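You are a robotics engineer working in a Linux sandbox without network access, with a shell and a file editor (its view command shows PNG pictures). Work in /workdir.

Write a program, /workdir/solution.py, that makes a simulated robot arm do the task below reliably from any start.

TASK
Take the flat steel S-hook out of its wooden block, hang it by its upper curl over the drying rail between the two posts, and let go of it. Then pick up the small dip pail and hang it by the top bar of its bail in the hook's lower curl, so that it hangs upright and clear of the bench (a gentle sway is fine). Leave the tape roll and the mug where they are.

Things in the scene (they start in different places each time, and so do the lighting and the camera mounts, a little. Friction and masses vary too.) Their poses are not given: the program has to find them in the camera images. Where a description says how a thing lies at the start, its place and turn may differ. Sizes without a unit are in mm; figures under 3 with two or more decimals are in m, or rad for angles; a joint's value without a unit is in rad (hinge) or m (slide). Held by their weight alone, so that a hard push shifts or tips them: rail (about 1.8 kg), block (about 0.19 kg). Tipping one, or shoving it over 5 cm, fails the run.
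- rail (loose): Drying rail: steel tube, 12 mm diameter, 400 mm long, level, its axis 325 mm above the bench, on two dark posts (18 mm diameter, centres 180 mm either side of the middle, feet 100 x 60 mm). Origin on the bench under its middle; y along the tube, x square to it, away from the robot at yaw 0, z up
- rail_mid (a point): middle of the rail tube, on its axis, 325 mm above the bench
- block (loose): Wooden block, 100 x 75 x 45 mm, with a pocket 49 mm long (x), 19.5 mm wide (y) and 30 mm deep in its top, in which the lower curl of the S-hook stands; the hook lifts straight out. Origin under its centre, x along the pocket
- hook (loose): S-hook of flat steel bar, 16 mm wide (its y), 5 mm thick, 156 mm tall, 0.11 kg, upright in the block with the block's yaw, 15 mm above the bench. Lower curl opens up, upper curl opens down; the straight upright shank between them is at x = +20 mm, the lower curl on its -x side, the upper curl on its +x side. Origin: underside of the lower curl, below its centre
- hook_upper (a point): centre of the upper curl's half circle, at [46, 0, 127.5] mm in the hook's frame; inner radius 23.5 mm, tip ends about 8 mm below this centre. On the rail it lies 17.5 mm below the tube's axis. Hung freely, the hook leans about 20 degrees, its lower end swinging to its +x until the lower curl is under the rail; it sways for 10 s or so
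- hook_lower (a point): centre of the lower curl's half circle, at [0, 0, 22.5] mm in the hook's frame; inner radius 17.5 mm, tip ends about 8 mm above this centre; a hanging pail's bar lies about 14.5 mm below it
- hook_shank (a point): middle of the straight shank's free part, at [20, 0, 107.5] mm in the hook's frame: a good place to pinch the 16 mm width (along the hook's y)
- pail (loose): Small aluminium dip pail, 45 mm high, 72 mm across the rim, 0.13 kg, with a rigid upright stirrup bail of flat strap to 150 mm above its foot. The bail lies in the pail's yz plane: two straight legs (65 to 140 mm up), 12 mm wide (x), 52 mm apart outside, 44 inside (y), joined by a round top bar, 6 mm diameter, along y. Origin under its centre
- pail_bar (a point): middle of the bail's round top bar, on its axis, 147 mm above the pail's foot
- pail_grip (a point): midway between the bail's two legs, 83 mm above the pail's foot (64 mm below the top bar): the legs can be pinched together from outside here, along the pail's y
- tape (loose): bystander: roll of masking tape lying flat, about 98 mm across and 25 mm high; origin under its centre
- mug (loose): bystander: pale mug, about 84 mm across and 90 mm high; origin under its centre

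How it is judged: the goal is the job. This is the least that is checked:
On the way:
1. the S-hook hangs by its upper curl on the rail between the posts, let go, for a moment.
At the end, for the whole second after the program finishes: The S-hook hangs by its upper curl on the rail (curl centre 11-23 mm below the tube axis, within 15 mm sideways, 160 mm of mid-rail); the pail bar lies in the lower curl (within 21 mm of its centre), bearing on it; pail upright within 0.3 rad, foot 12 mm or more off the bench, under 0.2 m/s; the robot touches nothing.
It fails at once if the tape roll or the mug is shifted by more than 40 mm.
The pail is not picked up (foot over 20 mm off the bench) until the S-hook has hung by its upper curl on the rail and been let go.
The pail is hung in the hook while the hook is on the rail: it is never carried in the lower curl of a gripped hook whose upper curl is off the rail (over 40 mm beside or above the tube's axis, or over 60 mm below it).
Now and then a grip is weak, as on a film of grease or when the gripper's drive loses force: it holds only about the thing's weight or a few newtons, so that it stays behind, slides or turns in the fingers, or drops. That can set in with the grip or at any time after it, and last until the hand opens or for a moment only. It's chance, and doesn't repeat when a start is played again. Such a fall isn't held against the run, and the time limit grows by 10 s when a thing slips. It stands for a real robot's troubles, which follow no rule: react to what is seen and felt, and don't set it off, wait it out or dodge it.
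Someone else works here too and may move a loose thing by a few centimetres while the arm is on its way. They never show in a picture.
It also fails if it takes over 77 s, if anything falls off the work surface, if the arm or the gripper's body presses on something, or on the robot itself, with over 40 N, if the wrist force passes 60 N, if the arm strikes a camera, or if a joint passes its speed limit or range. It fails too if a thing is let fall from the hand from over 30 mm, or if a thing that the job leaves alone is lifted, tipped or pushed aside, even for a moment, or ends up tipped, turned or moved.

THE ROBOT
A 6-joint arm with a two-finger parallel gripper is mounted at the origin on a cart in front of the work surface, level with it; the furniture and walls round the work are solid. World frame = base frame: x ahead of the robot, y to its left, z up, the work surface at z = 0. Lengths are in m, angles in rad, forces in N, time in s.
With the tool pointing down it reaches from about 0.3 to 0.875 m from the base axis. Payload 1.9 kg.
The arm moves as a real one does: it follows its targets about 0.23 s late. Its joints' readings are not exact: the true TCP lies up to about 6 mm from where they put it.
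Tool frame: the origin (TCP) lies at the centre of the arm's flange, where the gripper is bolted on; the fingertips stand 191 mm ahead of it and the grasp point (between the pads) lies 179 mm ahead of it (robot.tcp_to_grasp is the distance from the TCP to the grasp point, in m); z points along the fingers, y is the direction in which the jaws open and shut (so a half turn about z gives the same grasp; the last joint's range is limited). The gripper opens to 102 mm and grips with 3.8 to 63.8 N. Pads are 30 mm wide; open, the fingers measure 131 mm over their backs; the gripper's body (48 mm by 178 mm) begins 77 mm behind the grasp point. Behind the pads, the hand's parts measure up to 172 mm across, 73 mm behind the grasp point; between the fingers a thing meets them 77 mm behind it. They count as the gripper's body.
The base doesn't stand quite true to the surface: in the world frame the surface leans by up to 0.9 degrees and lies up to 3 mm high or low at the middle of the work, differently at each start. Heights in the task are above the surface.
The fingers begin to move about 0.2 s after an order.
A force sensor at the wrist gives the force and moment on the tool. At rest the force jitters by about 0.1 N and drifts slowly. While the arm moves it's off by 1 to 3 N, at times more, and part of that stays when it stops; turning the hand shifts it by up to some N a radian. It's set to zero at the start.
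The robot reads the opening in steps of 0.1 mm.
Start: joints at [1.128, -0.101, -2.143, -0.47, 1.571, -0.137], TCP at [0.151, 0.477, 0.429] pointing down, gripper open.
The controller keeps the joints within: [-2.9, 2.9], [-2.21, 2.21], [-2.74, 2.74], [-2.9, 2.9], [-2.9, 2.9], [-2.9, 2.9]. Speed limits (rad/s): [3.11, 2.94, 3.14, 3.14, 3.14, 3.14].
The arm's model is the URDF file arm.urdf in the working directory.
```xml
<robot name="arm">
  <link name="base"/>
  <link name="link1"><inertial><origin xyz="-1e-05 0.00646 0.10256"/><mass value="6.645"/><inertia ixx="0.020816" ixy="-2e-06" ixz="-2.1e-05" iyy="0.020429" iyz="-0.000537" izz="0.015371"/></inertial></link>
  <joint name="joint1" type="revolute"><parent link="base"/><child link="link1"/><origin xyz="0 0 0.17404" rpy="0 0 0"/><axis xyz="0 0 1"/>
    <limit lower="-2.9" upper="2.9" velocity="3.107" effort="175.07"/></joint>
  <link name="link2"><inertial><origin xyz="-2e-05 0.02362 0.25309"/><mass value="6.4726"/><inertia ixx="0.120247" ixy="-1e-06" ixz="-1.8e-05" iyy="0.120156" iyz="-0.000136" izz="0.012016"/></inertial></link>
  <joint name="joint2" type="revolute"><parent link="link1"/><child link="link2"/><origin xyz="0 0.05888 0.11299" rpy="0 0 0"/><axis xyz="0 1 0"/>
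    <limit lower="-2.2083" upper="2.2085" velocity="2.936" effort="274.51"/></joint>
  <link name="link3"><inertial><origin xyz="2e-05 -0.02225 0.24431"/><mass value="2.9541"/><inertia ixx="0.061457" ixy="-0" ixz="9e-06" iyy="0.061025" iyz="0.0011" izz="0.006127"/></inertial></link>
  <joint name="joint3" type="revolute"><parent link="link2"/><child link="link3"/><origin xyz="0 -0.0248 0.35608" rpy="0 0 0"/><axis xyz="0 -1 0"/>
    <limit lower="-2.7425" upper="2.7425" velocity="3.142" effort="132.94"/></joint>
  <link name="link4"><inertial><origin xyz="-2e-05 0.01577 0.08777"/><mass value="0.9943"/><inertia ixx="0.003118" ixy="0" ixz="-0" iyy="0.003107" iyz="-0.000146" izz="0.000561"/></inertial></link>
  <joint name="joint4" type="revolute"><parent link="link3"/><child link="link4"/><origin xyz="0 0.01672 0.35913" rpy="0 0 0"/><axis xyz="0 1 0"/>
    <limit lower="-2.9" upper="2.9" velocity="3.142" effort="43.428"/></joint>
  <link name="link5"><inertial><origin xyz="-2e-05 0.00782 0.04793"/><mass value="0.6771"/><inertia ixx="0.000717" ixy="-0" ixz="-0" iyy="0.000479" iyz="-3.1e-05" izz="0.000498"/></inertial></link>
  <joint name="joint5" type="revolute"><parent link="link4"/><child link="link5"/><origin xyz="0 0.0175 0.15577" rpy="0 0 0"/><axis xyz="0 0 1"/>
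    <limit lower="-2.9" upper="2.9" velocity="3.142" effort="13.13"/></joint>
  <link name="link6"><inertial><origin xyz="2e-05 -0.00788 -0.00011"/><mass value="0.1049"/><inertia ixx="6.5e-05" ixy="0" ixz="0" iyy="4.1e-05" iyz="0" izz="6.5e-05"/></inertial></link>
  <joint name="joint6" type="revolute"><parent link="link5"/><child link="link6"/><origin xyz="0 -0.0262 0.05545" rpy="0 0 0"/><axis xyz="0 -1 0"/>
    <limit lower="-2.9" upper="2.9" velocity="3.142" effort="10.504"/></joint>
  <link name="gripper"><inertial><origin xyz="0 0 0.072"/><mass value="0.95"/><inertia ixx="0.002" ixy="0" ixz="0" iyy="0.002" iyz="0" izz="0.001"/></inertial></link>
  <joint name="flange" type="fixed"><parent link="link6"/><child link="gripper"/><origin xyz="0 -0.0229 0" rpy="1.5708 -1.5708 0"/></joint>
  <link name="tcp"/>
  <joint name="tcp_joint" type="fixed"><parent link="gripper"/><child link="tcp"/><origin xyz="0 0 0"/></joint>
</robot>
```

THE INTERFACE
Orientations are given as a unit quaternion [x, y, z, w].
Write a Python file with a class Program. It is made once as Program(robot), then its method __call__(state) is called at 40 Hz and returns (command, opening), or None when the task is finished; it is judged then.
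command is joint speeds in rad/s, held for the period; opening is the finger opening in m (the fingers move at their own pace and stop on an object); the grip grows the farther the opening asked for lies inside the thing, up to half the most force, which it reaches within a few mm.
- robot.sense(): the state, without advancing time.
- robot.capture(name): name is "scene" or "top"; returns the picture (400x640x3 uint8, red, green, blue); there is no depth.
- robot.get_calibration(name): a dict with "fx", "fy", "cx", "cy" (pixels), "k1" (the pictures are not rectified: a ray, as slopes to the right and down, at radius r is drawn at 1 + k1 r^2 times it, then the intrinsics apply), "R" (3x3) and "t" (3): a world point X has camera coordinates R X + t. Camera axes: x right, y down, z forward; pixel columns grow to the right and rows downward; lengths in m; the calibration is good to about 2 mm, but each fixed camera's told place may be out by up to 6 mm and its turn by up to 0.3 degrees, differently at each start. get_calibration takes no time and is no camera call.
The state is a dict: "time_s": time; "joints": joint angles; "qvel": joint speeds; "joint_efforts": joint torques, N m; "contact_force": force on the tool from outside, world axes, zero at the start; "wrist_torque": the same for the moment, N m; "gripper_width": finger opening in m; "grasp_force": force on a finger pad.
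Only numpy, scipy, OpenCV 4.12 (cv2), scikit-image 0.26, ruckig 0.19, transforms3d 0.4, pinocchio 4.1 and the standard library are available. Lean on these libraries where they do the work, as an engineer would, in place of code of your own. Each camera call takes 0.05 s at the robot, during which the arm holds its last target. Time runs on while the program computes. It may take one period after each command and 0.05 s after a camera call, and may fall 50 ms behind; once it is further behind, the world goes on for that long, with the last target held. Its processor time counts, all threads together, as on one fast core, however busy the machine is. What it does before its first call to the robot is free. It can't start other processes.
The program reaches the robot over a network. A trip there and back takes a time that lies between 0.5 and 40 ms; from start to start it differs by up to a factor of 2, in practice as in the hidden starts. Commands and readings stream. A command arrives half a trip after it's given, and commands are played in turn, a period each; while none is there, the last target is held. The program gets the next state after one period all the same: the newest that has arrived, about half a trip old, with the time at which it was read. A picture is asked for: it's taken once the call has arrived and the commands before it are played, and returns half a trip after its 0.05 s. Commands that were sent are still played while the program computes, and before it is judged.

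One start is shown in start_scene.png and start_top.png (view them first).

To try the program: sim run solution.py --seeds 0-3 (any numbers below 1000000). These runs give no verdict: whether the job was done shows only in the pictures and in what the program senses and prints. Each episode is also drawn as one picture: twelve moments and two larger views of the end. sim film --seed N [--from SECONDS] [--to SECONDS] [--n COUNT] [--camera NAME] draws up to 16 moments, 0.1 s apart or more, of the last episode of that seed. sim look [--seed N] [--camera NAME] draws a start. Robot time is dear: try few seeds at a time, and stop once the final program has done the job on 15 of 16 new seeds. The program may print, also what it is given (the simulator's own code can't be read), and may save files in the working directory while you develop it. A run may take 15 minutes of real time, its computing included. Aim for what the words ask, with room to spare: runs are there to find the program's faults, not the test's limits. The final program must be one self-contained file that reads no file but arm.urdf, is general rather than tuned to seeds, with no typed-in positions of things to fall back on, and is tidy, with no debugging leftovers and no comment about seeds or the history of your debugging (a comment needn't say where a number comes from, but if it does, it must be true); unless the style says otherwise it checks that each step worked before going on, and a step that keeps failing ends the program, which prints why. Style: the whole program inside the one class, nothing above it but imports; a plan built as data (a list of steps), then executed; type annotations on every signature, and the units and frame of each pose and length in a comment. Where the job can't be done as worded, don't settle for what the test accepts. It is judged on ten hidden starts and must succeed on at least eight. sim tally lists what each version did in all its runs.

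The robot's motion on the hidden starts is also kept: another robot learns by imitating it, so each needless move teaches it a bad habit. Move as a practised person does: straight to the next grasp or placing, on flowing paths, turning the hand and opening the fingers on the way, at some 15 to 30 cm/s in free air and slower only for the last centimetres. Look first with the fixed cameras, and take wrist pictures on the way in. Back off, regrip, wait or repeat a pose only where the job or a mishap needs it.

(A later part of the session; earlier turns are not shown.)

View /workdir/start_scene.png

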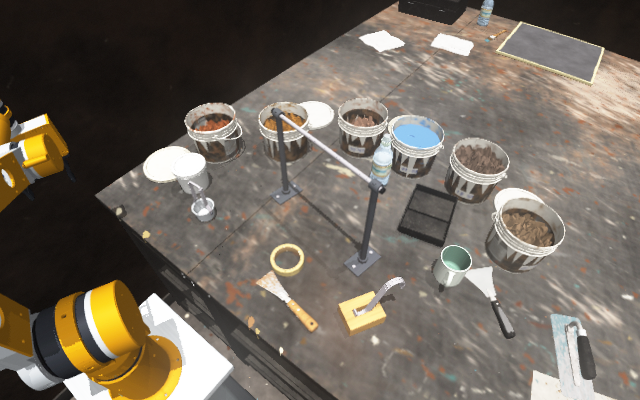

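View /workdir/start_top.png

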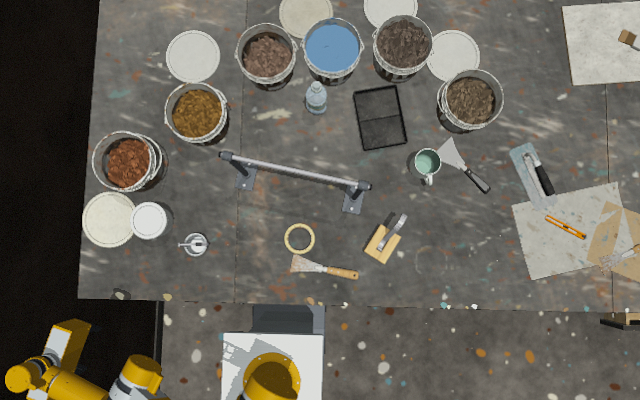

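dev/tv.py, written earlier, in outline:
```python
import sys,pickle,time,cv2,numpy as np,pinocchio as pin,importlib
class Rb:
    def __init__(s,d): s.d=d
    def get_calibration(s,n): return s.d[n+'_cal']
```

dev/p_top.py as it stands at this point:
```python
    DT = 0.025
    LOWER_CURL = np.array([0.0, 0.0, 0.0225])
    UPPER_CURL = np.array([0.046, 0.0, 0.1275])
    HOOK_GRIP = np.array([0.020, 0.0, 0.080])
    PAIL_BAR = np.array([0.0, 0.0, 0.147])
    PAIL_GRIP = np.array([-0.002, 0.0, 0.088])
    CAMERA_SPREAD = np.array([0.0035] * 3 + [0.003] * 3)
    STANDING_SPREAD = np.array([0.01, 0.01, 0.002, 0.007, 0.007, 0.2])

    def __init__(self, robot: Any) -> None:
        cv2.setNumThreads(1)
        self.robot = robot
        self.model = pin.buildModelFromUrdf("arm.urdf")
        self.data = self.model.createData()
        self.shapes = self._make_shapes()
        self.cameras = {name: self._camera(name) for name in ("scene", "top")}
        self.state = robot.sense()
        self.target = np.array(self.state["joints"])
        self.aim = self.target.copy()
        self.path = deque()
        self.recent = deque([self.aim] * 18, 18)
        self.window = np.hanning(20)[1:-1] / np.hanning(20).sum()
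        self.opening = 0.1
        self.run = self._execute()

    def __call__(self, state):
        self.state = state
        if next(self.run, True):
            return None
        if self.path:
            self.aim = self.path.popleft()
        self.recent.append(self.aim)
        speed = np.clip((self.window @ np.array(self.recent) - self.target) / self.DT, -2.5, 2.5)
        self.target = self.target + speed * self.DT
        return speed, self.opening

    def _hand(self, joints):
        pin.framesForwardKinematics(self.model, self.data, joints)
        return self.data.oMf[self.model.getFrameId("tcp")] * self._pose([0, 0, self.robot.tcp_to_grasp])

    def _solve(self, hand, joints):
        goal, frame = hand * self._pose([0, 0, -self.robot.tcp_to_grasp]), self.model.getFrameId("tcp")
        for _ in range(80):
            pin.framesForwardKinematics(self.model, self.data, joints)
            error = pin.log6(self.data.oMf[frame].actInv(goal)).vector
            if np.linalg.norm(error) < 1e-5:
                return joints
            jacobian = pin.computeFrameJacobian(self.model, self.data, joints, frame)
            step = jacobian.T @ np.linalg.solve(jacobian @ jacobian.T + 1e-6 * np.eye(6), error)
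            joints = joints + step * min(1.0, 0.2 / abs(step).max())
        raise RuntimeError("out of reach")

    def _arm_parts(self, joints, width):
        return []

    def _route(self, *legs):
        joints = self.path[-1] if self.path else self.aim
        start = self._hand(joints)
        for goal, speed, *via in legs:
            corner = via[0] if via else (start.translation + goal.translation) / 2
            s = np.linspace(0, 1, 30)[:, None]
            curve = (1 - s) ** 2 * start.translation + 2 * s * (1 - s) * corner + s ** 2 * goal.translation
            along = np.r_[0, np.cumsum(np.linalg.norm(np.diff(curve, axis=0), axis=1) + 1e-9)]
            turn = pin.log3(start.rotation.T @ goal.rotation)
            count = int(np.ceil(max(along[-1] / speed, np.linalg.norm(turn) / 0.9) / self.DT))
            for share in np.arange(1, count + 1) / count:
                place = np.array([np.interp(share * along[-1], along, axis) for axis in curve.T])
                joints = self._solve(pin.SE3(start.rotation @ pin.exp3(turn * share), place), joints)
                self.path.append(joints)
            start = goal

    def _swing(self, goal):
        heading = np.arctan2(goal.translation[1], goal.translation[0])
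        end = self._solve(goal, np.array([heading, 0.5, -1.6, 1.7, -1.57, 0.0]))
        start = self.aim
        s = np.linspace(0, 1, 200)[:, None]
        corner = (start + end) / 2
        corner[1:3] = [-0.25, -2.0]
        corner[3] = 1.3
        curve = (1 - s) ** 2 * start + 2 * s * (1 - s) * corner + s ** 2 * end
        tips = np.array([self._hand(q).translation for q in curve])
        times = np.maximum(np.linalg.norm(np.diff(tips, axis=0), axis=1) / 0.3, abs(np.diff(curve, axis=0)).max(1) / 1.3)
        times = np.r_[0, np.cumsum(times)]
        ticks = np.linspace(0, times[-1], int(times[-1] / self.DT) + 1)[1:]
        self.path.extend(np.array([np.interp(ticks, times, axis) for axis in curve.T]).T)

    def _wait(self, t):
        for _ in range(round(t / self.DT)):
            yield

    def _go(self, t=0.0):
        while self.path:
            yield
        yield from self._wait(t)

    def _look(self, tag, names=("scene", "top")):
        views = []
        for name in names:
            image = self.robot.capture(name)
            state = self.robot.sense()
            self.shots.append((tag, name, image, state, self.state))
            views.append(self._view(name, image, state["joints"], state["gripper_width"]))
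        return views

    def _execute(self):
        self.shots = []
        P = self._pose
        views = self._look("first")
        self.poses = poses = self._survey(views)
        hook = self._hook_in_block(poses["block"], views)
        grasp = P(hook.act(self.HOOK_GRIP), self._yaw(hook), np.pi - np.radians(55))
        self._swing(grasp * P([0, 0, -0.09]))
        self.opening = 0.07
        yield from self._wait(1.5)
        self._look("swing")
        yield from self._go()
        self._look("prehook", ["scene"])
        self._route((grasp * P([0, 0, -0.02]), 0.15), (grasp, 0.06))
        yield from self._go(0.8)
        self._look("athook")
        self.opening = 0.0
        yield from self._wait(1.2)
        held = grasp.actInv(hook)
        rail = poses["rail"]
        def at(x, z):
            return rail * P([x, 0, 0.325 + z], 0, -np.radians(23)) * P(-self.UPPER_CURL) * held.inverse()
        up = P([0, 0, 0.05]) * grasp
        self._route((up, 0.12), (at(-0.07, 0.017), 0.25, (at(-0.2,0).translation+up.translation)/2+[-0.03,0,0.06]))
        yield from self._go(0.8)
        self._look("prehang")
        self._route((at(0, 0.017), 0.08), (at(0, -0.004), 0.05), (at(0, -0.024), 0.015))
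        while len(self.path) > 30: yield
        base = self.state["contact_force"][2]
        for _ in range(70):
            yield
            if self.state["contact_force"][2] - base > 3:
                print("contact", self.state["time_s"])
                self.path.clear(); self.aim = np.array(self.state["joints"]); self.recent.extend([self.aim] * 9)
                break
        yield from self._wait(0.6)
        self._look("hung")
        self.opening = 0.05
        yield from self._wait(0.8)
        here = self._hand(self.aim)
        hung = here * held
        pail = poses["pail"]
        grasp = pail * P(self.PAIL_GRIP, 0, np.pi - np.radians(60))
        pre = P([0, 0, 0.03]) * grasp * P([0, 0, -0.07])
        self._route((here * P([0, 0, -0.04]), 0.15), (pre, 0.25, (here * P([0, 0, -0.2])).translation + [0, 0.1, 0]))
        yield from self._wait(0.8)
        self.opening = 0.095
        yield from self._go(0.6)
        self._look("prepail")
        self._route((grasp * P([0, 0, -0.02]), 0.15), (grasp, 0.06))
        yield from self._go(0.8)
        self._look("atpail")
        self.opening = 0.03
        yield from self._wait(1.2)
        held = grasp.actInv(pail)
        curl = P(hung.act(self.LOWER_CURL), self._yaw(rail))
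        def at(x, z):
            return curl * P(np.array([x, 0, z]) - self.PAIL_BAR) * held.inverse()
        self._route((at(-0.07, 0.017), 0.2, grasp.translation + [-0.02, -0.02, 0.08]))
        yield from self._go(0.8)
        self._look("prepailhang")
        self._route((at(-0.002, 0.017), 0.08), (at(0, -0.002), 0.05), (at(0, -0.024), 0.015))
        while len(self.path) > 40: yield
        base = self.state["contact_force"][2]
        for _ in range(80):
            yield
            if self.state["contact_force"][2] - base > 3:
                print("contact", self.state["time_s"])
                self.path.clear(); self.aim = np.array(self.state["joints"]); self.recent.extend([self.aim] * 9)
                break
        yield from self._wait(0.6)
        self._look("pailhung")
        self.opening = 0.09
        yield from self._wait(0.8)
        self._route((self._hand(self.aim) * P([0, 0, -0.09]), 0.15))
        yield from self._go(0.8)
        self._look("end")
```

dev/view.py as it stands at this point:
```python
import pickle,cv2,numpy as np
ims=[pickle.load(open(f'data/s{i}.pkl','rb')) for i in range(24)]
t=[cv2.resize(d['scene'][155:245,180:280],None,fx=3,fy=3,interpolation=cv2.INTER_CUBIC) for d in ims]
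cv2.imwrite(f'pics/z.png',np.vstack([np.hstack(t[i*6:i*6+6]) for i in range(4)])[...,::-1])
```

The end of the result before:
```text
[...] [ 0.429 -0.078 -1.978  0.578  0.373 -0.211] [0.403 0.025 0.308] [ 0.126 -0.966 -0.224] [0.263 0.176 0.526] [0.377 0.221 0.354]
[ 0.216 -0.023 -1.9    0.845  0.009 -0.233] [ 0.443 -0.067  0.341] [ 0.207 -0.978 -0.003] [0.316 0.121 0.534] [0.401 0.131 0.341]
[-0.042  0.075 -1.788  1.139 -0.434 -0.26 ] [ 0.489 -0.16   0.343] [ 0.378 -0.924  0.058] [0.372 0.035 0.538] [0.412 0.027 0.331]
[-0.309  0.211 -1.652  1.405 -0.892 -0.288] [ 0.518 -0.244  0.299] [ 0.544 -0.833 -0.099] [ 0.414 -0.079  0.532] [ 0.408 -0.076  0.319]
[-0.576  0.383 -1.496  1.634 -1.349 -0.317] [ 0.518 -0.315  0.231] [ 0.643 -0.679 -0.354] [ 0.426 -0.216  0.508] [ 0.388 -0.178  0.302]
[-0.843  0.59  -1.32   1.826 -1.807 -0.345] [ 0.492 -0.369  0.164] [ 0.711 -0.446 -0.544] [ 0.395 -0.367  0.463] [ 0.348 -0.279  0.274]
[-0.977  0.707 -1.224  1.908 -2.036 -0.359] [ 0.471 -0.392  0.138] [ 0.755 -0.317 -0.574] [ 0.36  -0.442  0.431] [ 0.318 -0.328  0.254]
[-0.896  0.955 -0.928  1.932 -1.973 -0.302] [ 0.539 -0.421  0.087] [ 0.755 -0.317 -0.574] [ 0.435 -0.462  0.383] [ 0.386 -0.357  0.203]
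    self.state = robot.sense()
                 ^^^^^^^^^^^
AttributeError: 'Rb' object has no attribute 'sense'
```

```bash
cd /workdir; sed -i 's/corner\[1:3\] = \[-0.25, -2.0\]/corner[1:3] = [-0.4, -2.15]/' dev/p_top.py; cat dev/p_head.py dev/p_top.py dev/p_vision.py > dev/v0.py; cat dev/v0.py dev/p_log.py > dev/v0l.py; time sim run dev/v0l.py --seeds 0; cp data/last.pkl data/r0.pkl; python -c "import matplotlib"
```

```text
seed 0: ran (28.91 s, 0.29 s of it while the program computed)
  peaks (forces smoothed over 0.04 s; joint_speed as a share of its limit): {'wrist_N': 5.39, 'joint_speed': 0.41}
  printed:
    contact 11.8667
    contact 24.5417
seed 0 drawn, picture: /workdir/pics/film_27_0.png
1 run

real	0m28.001s
user	0m0.021s
sys	0m0.013s
Traceback (most recent call last):
  File "<string>", line 1, in <module>
    import matplotlib
ModuleNotFoundError: No module named 'matplotlib'
```

View /workdir/pics/film_27_0.png

```bash
cd /workdir; cat > dev/plot.py <<'E'
import sys,pickle,cv2,numpy as np,pinocchio as pin
m=pin.buildModelFromUrdf('arm.urdf');D=m.createData();f=m.getFrameId('tcp')
def fk(q):
    pin.framesForwardKinematics(m,D,q);return D.oMf[f].act(np.array([0,0,.1794]))
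d=pickle.load(open(sys.argv[1],'rb'));L=d['log']
t=np.array([l['time_s'] for l in L]);g=lambda k:np.array([l[k] for l in L])
p=np.array([fk(q) for q in g('joints')]);pt=np.array([fk(q) for q in g('target')])
sp=lambda p:np.r_[0,np.linalg.norm(np.diff(p,axis=0),axis=1)/np.maximum(np.diff(t),1e-3)]
t0,t1=(float(sys.argv[2]),float(sys.argv[3])) if len(sys.argv)>2 else (0,t[-1])
rows=[('speed',np.c_[sp(p),sp(pt)].clip(0,.5)),('z',np.c_[p[:,2],pt[:,2]]),('F',g('contact_force')),('T',g('wrist_torque')),('w',np.c_[g('gripper_width'),g('opening')]),('gf',g('grasp_force')[:,None])]
W,H=1800,200;im=np.full((H*len(rows),W,3),255,np.uint8);k=(t>=t0)&(t<=t1)
for i,(n,y) in enumerate(rows):
    y=y[k];lo,hi=y.min(),y.max()+1e-9
    for s in range(int(np.ceil(t0)),int(t1)+1):
        x=int((s-t0)/(t1-t0)*W);cv2.line(im,(x,i*H),(x,i*H+H),(220,)*3);cv2.putText(im,str(s),(x,i*H+H-2),0,.4,(0,0,0))
    z=int(i*H+H-10-(0-lo)/(hi-lo)*(H-20))
    if lo<0:cv2.line(im,(0,z),(W,z),(200,)*3)
    for c,col in zip(y.T,[(0,0,255),(0,150,0),(255,0,0)]):
        cv2.polylines(im,[np.c_[(t[k]-t0)/(t1-t0)*W,i*H+H-10-(c-lo)/(hi-lo)*(H-20)].astype(np.int32)],False,col)
    cv2.putText(im,f'{n} {lo:.3f}..{hi:.3f}',(5,i*H+15),0,.5,(0,0,0))
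cv2.imwrite('pics/plot.png',im)
E
python dev/plot.py data/r0.pkl
cat > dev/shots.py <<'E'
import sys,pickle,cv2,numpy as np
d=pickle.load(open(sys.argv[1],'rb'))
T=[]
for tag,n,im,st,s0 in d['shots']:
    print(tag,n,s0['time_s'],st['time_s'])
    t=cv2.resize(im[70:340,150:470],None,fx=1.35,fy=1.35,interpolation=cv2.INTER_CUBIC);cv2.putText(t,tag,(3,14),0,.5,(255,255,0));T.append(t)
while len(T)%5:T.append(T[0]*0)
cv2.imwrite('pics/z.png',np.vstack([np.hstack(T[i:i+5]) for i in range(0,len(T),5)])[...,::-1])
E
python dev/shots.py data/r0.pkl
```

View /workdir/pics/plot.png

View /workdir/pics/z.png

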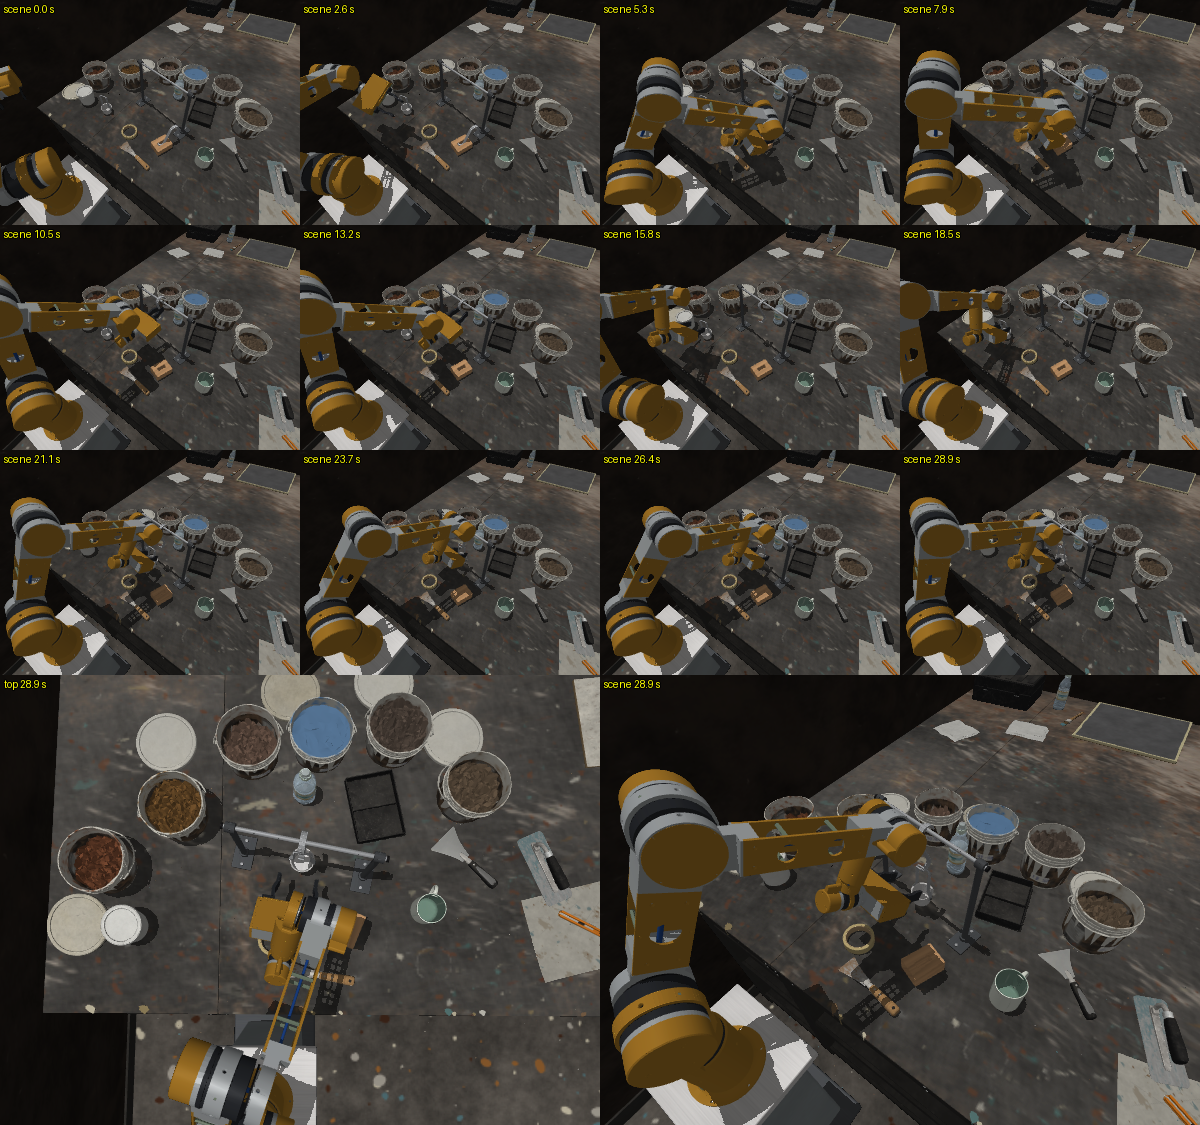

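```text
first scene 0.0 0.0583
first top 0.0 0.1083
swing scene 1.9 1.9583
swing top 1.9 2.0167
prehook scene 3.9417 4.0083
athook scene 5.6333 5.6917
athook top 5.6333 5.75
prehang scene 9.25 9.3083
prehang top 9.25 9.3667
hung scene 12.4667 12.525
hung top 12.4667 12.5833
prepail scene 15.8083 15.8667
prepail top 15.8083 15.925
atpail scene 17.55 17.6083
atpail top 17.55 17.6667
prepailhang scene 21.4417 21.5083
prepailhang top 21.4417 21.5667
pailhung scene 25.1417 25.2
pailhung top 25.1417 25.2583
end scene 27.4833 27.55
end top 27.4833 27.6083
```

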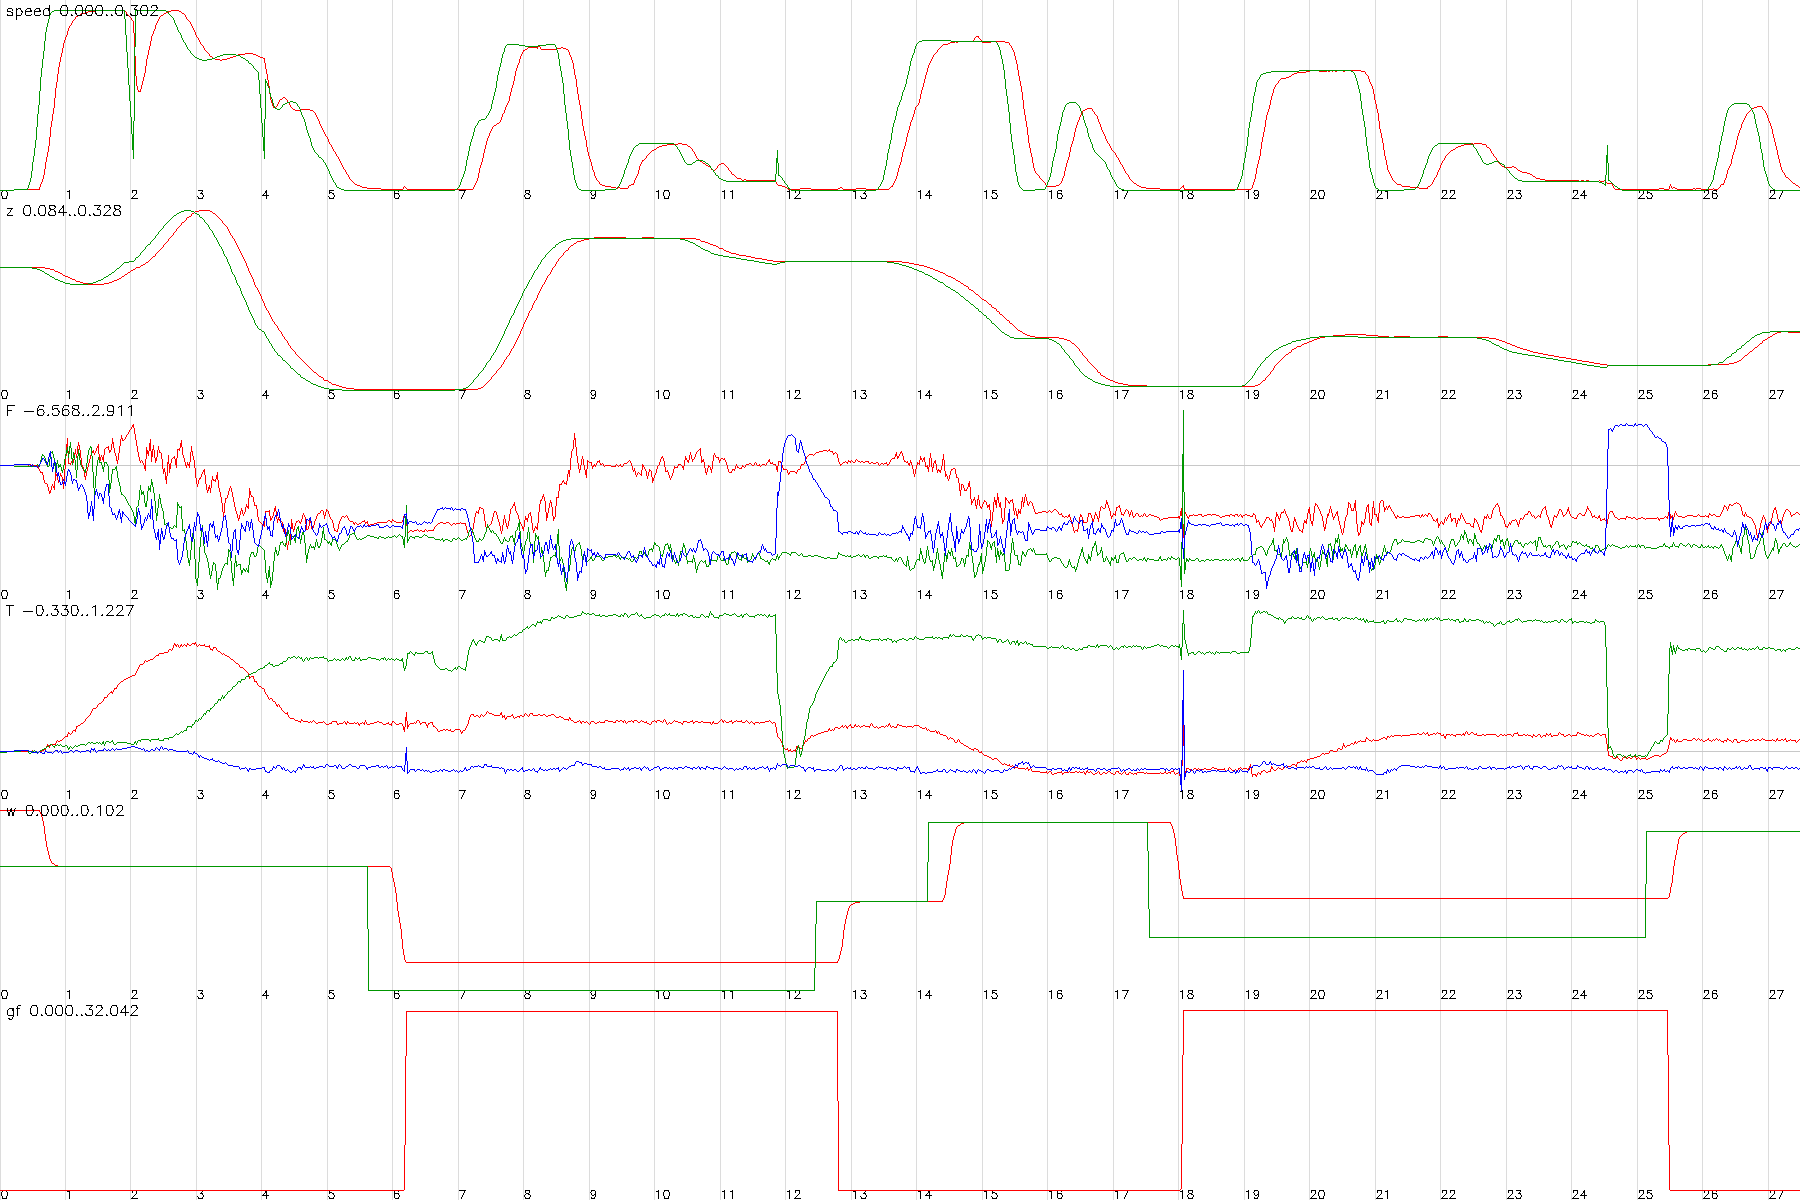

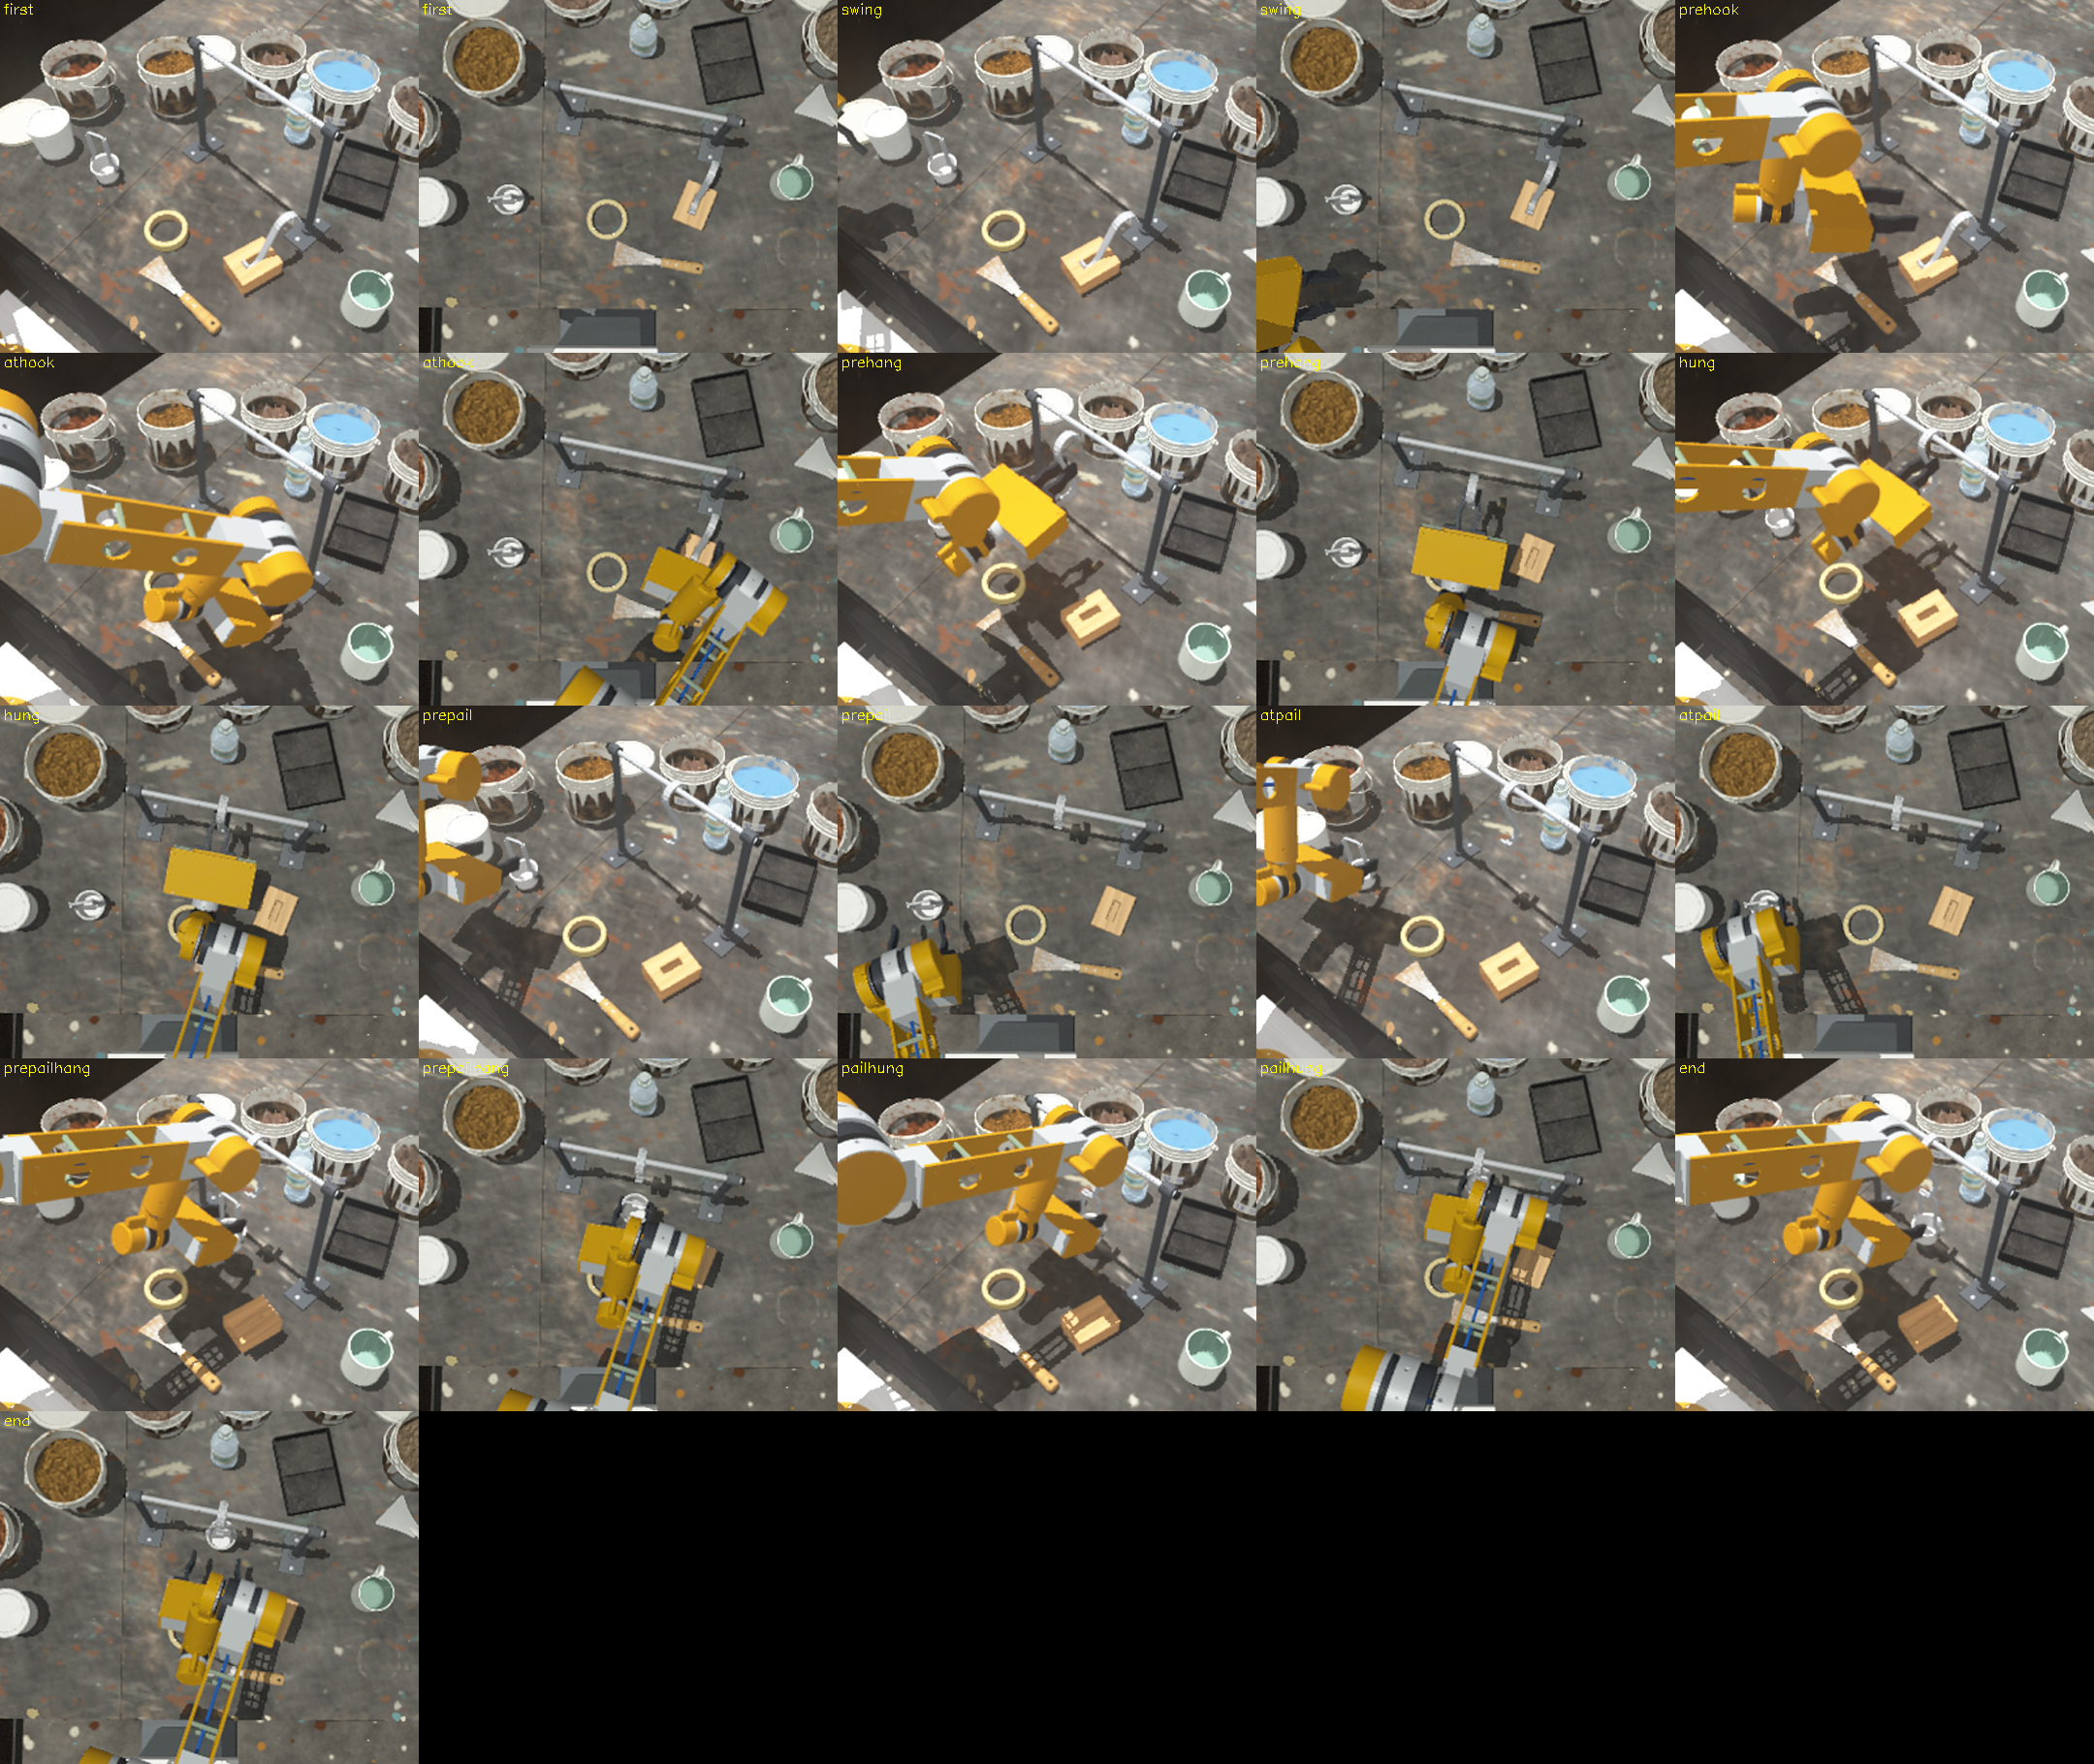

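```bash
cd /workdir; cat > dev/p_parts.py <<'E'
    def _arm_parts(self, joints: np.ndarray, width: float) -> list[np.ndarray]:
        """Corner points (m, world) of convex lumps that together cover the arm and the hand."""
        def box(*spans: tuple) -> np.ndarray:
            return np.stack(np.meshgrid(*spans), -1).reshape(-1, 3)

        def drum(radius: float, span: tuple, height: float = 0.0) -> np.ndarray:
            angle = np.linspace(0, 2 * np.pi, 12, endpoint=False)
            return np.vstack([np.c_[radius * np.cos(angle), y + 0 * angle, height + radius * np.sin(angle)]
                              for y in span])

        hand, links = self._hand(joints), self.data.oMi
        lumps = [(links[2], box((-0.07, 0.07), (-0.03, 0.12), (0, 0.36))),
                 (links[3], drum(0.085, (-0.13, 0.11))),
                 (links[3], box((-0.045, 0.045), (-0.08, 0.0), (0, 0.36))),
                 (links[4], drum(0.058, (-0.11, 0.07))),
                 (links[4], box((-0.04, 0.04), (-0.02, 0.06), (0, 0.2))),
                 (links[6], drum(0.042, (-0.05, 0.09))),
                 (hand, box((-0.027, 0.027), (-0.092, 0.092), (-0.16, -0.072)))]
        lumps += [(hand, box((-0.016, 0.016), (side * width / 2, side * (width / 2 + 0.017)), (-0.075, 0.013)))
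                  for side in (-1, 1)]
        return [corners @ frame.rotation.T + frame.translation for frame, corners in lumps]

E
cat > dev/ov.py <<'E'
import sys;sys.path[:0]=['dev']
from tv import *
src=open('dev/v0.py').read()+'\n'+open('dev/p_parts.py').read();G={};exec(src,G)
d=pickle.load(open('data/r0.pkl','rb'));Rb.sense=lambda s:d['log'][0]
P=G['Program'](Rb(d));P.cameras=d['cams'];T=[]
for tag,n,im,st,s0 in d['shots']:
    if tag in('athook','prehang','prepailhang'):
        t=cv2.resize(im[60:360,130:450],None,fx=3,fy=3,interpolation=cv2.INTER_CUBIC)
        for c in P._arm_parts(st['joints'],st['gripper_width']):
            cv2.polylines(t,[cv2.convexHull(((P._project(P.cameras[n],c)-[130,60])*3+1).astype(np.int32))],True,(0,255,255))
        T.append(t)
cv2.imwrite('pics/z.png',np.vstack([np.hstack(T[i:i+2]) for i in (0,2,4)])[...,::-1])
T=[cv2.resize(im[100:210,310:400] if n=='scene' else im[125:235,270:360],None,fx=5,fy=5,interpolation=cv2.INTER_CUBIC) for tag,n,im,st,s0 in d['shots'] if tag in('prehang','prepail','prepailhang','end')]
cv2.imwrite('pics/z1.png',np.vstack([np.hstack(T[::2]),np.hstack(T[1::2])])[...,::-1])
E
python dev/ov.py
```

View /workdir/pics/z.png

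View /workdir/pics/z1.png

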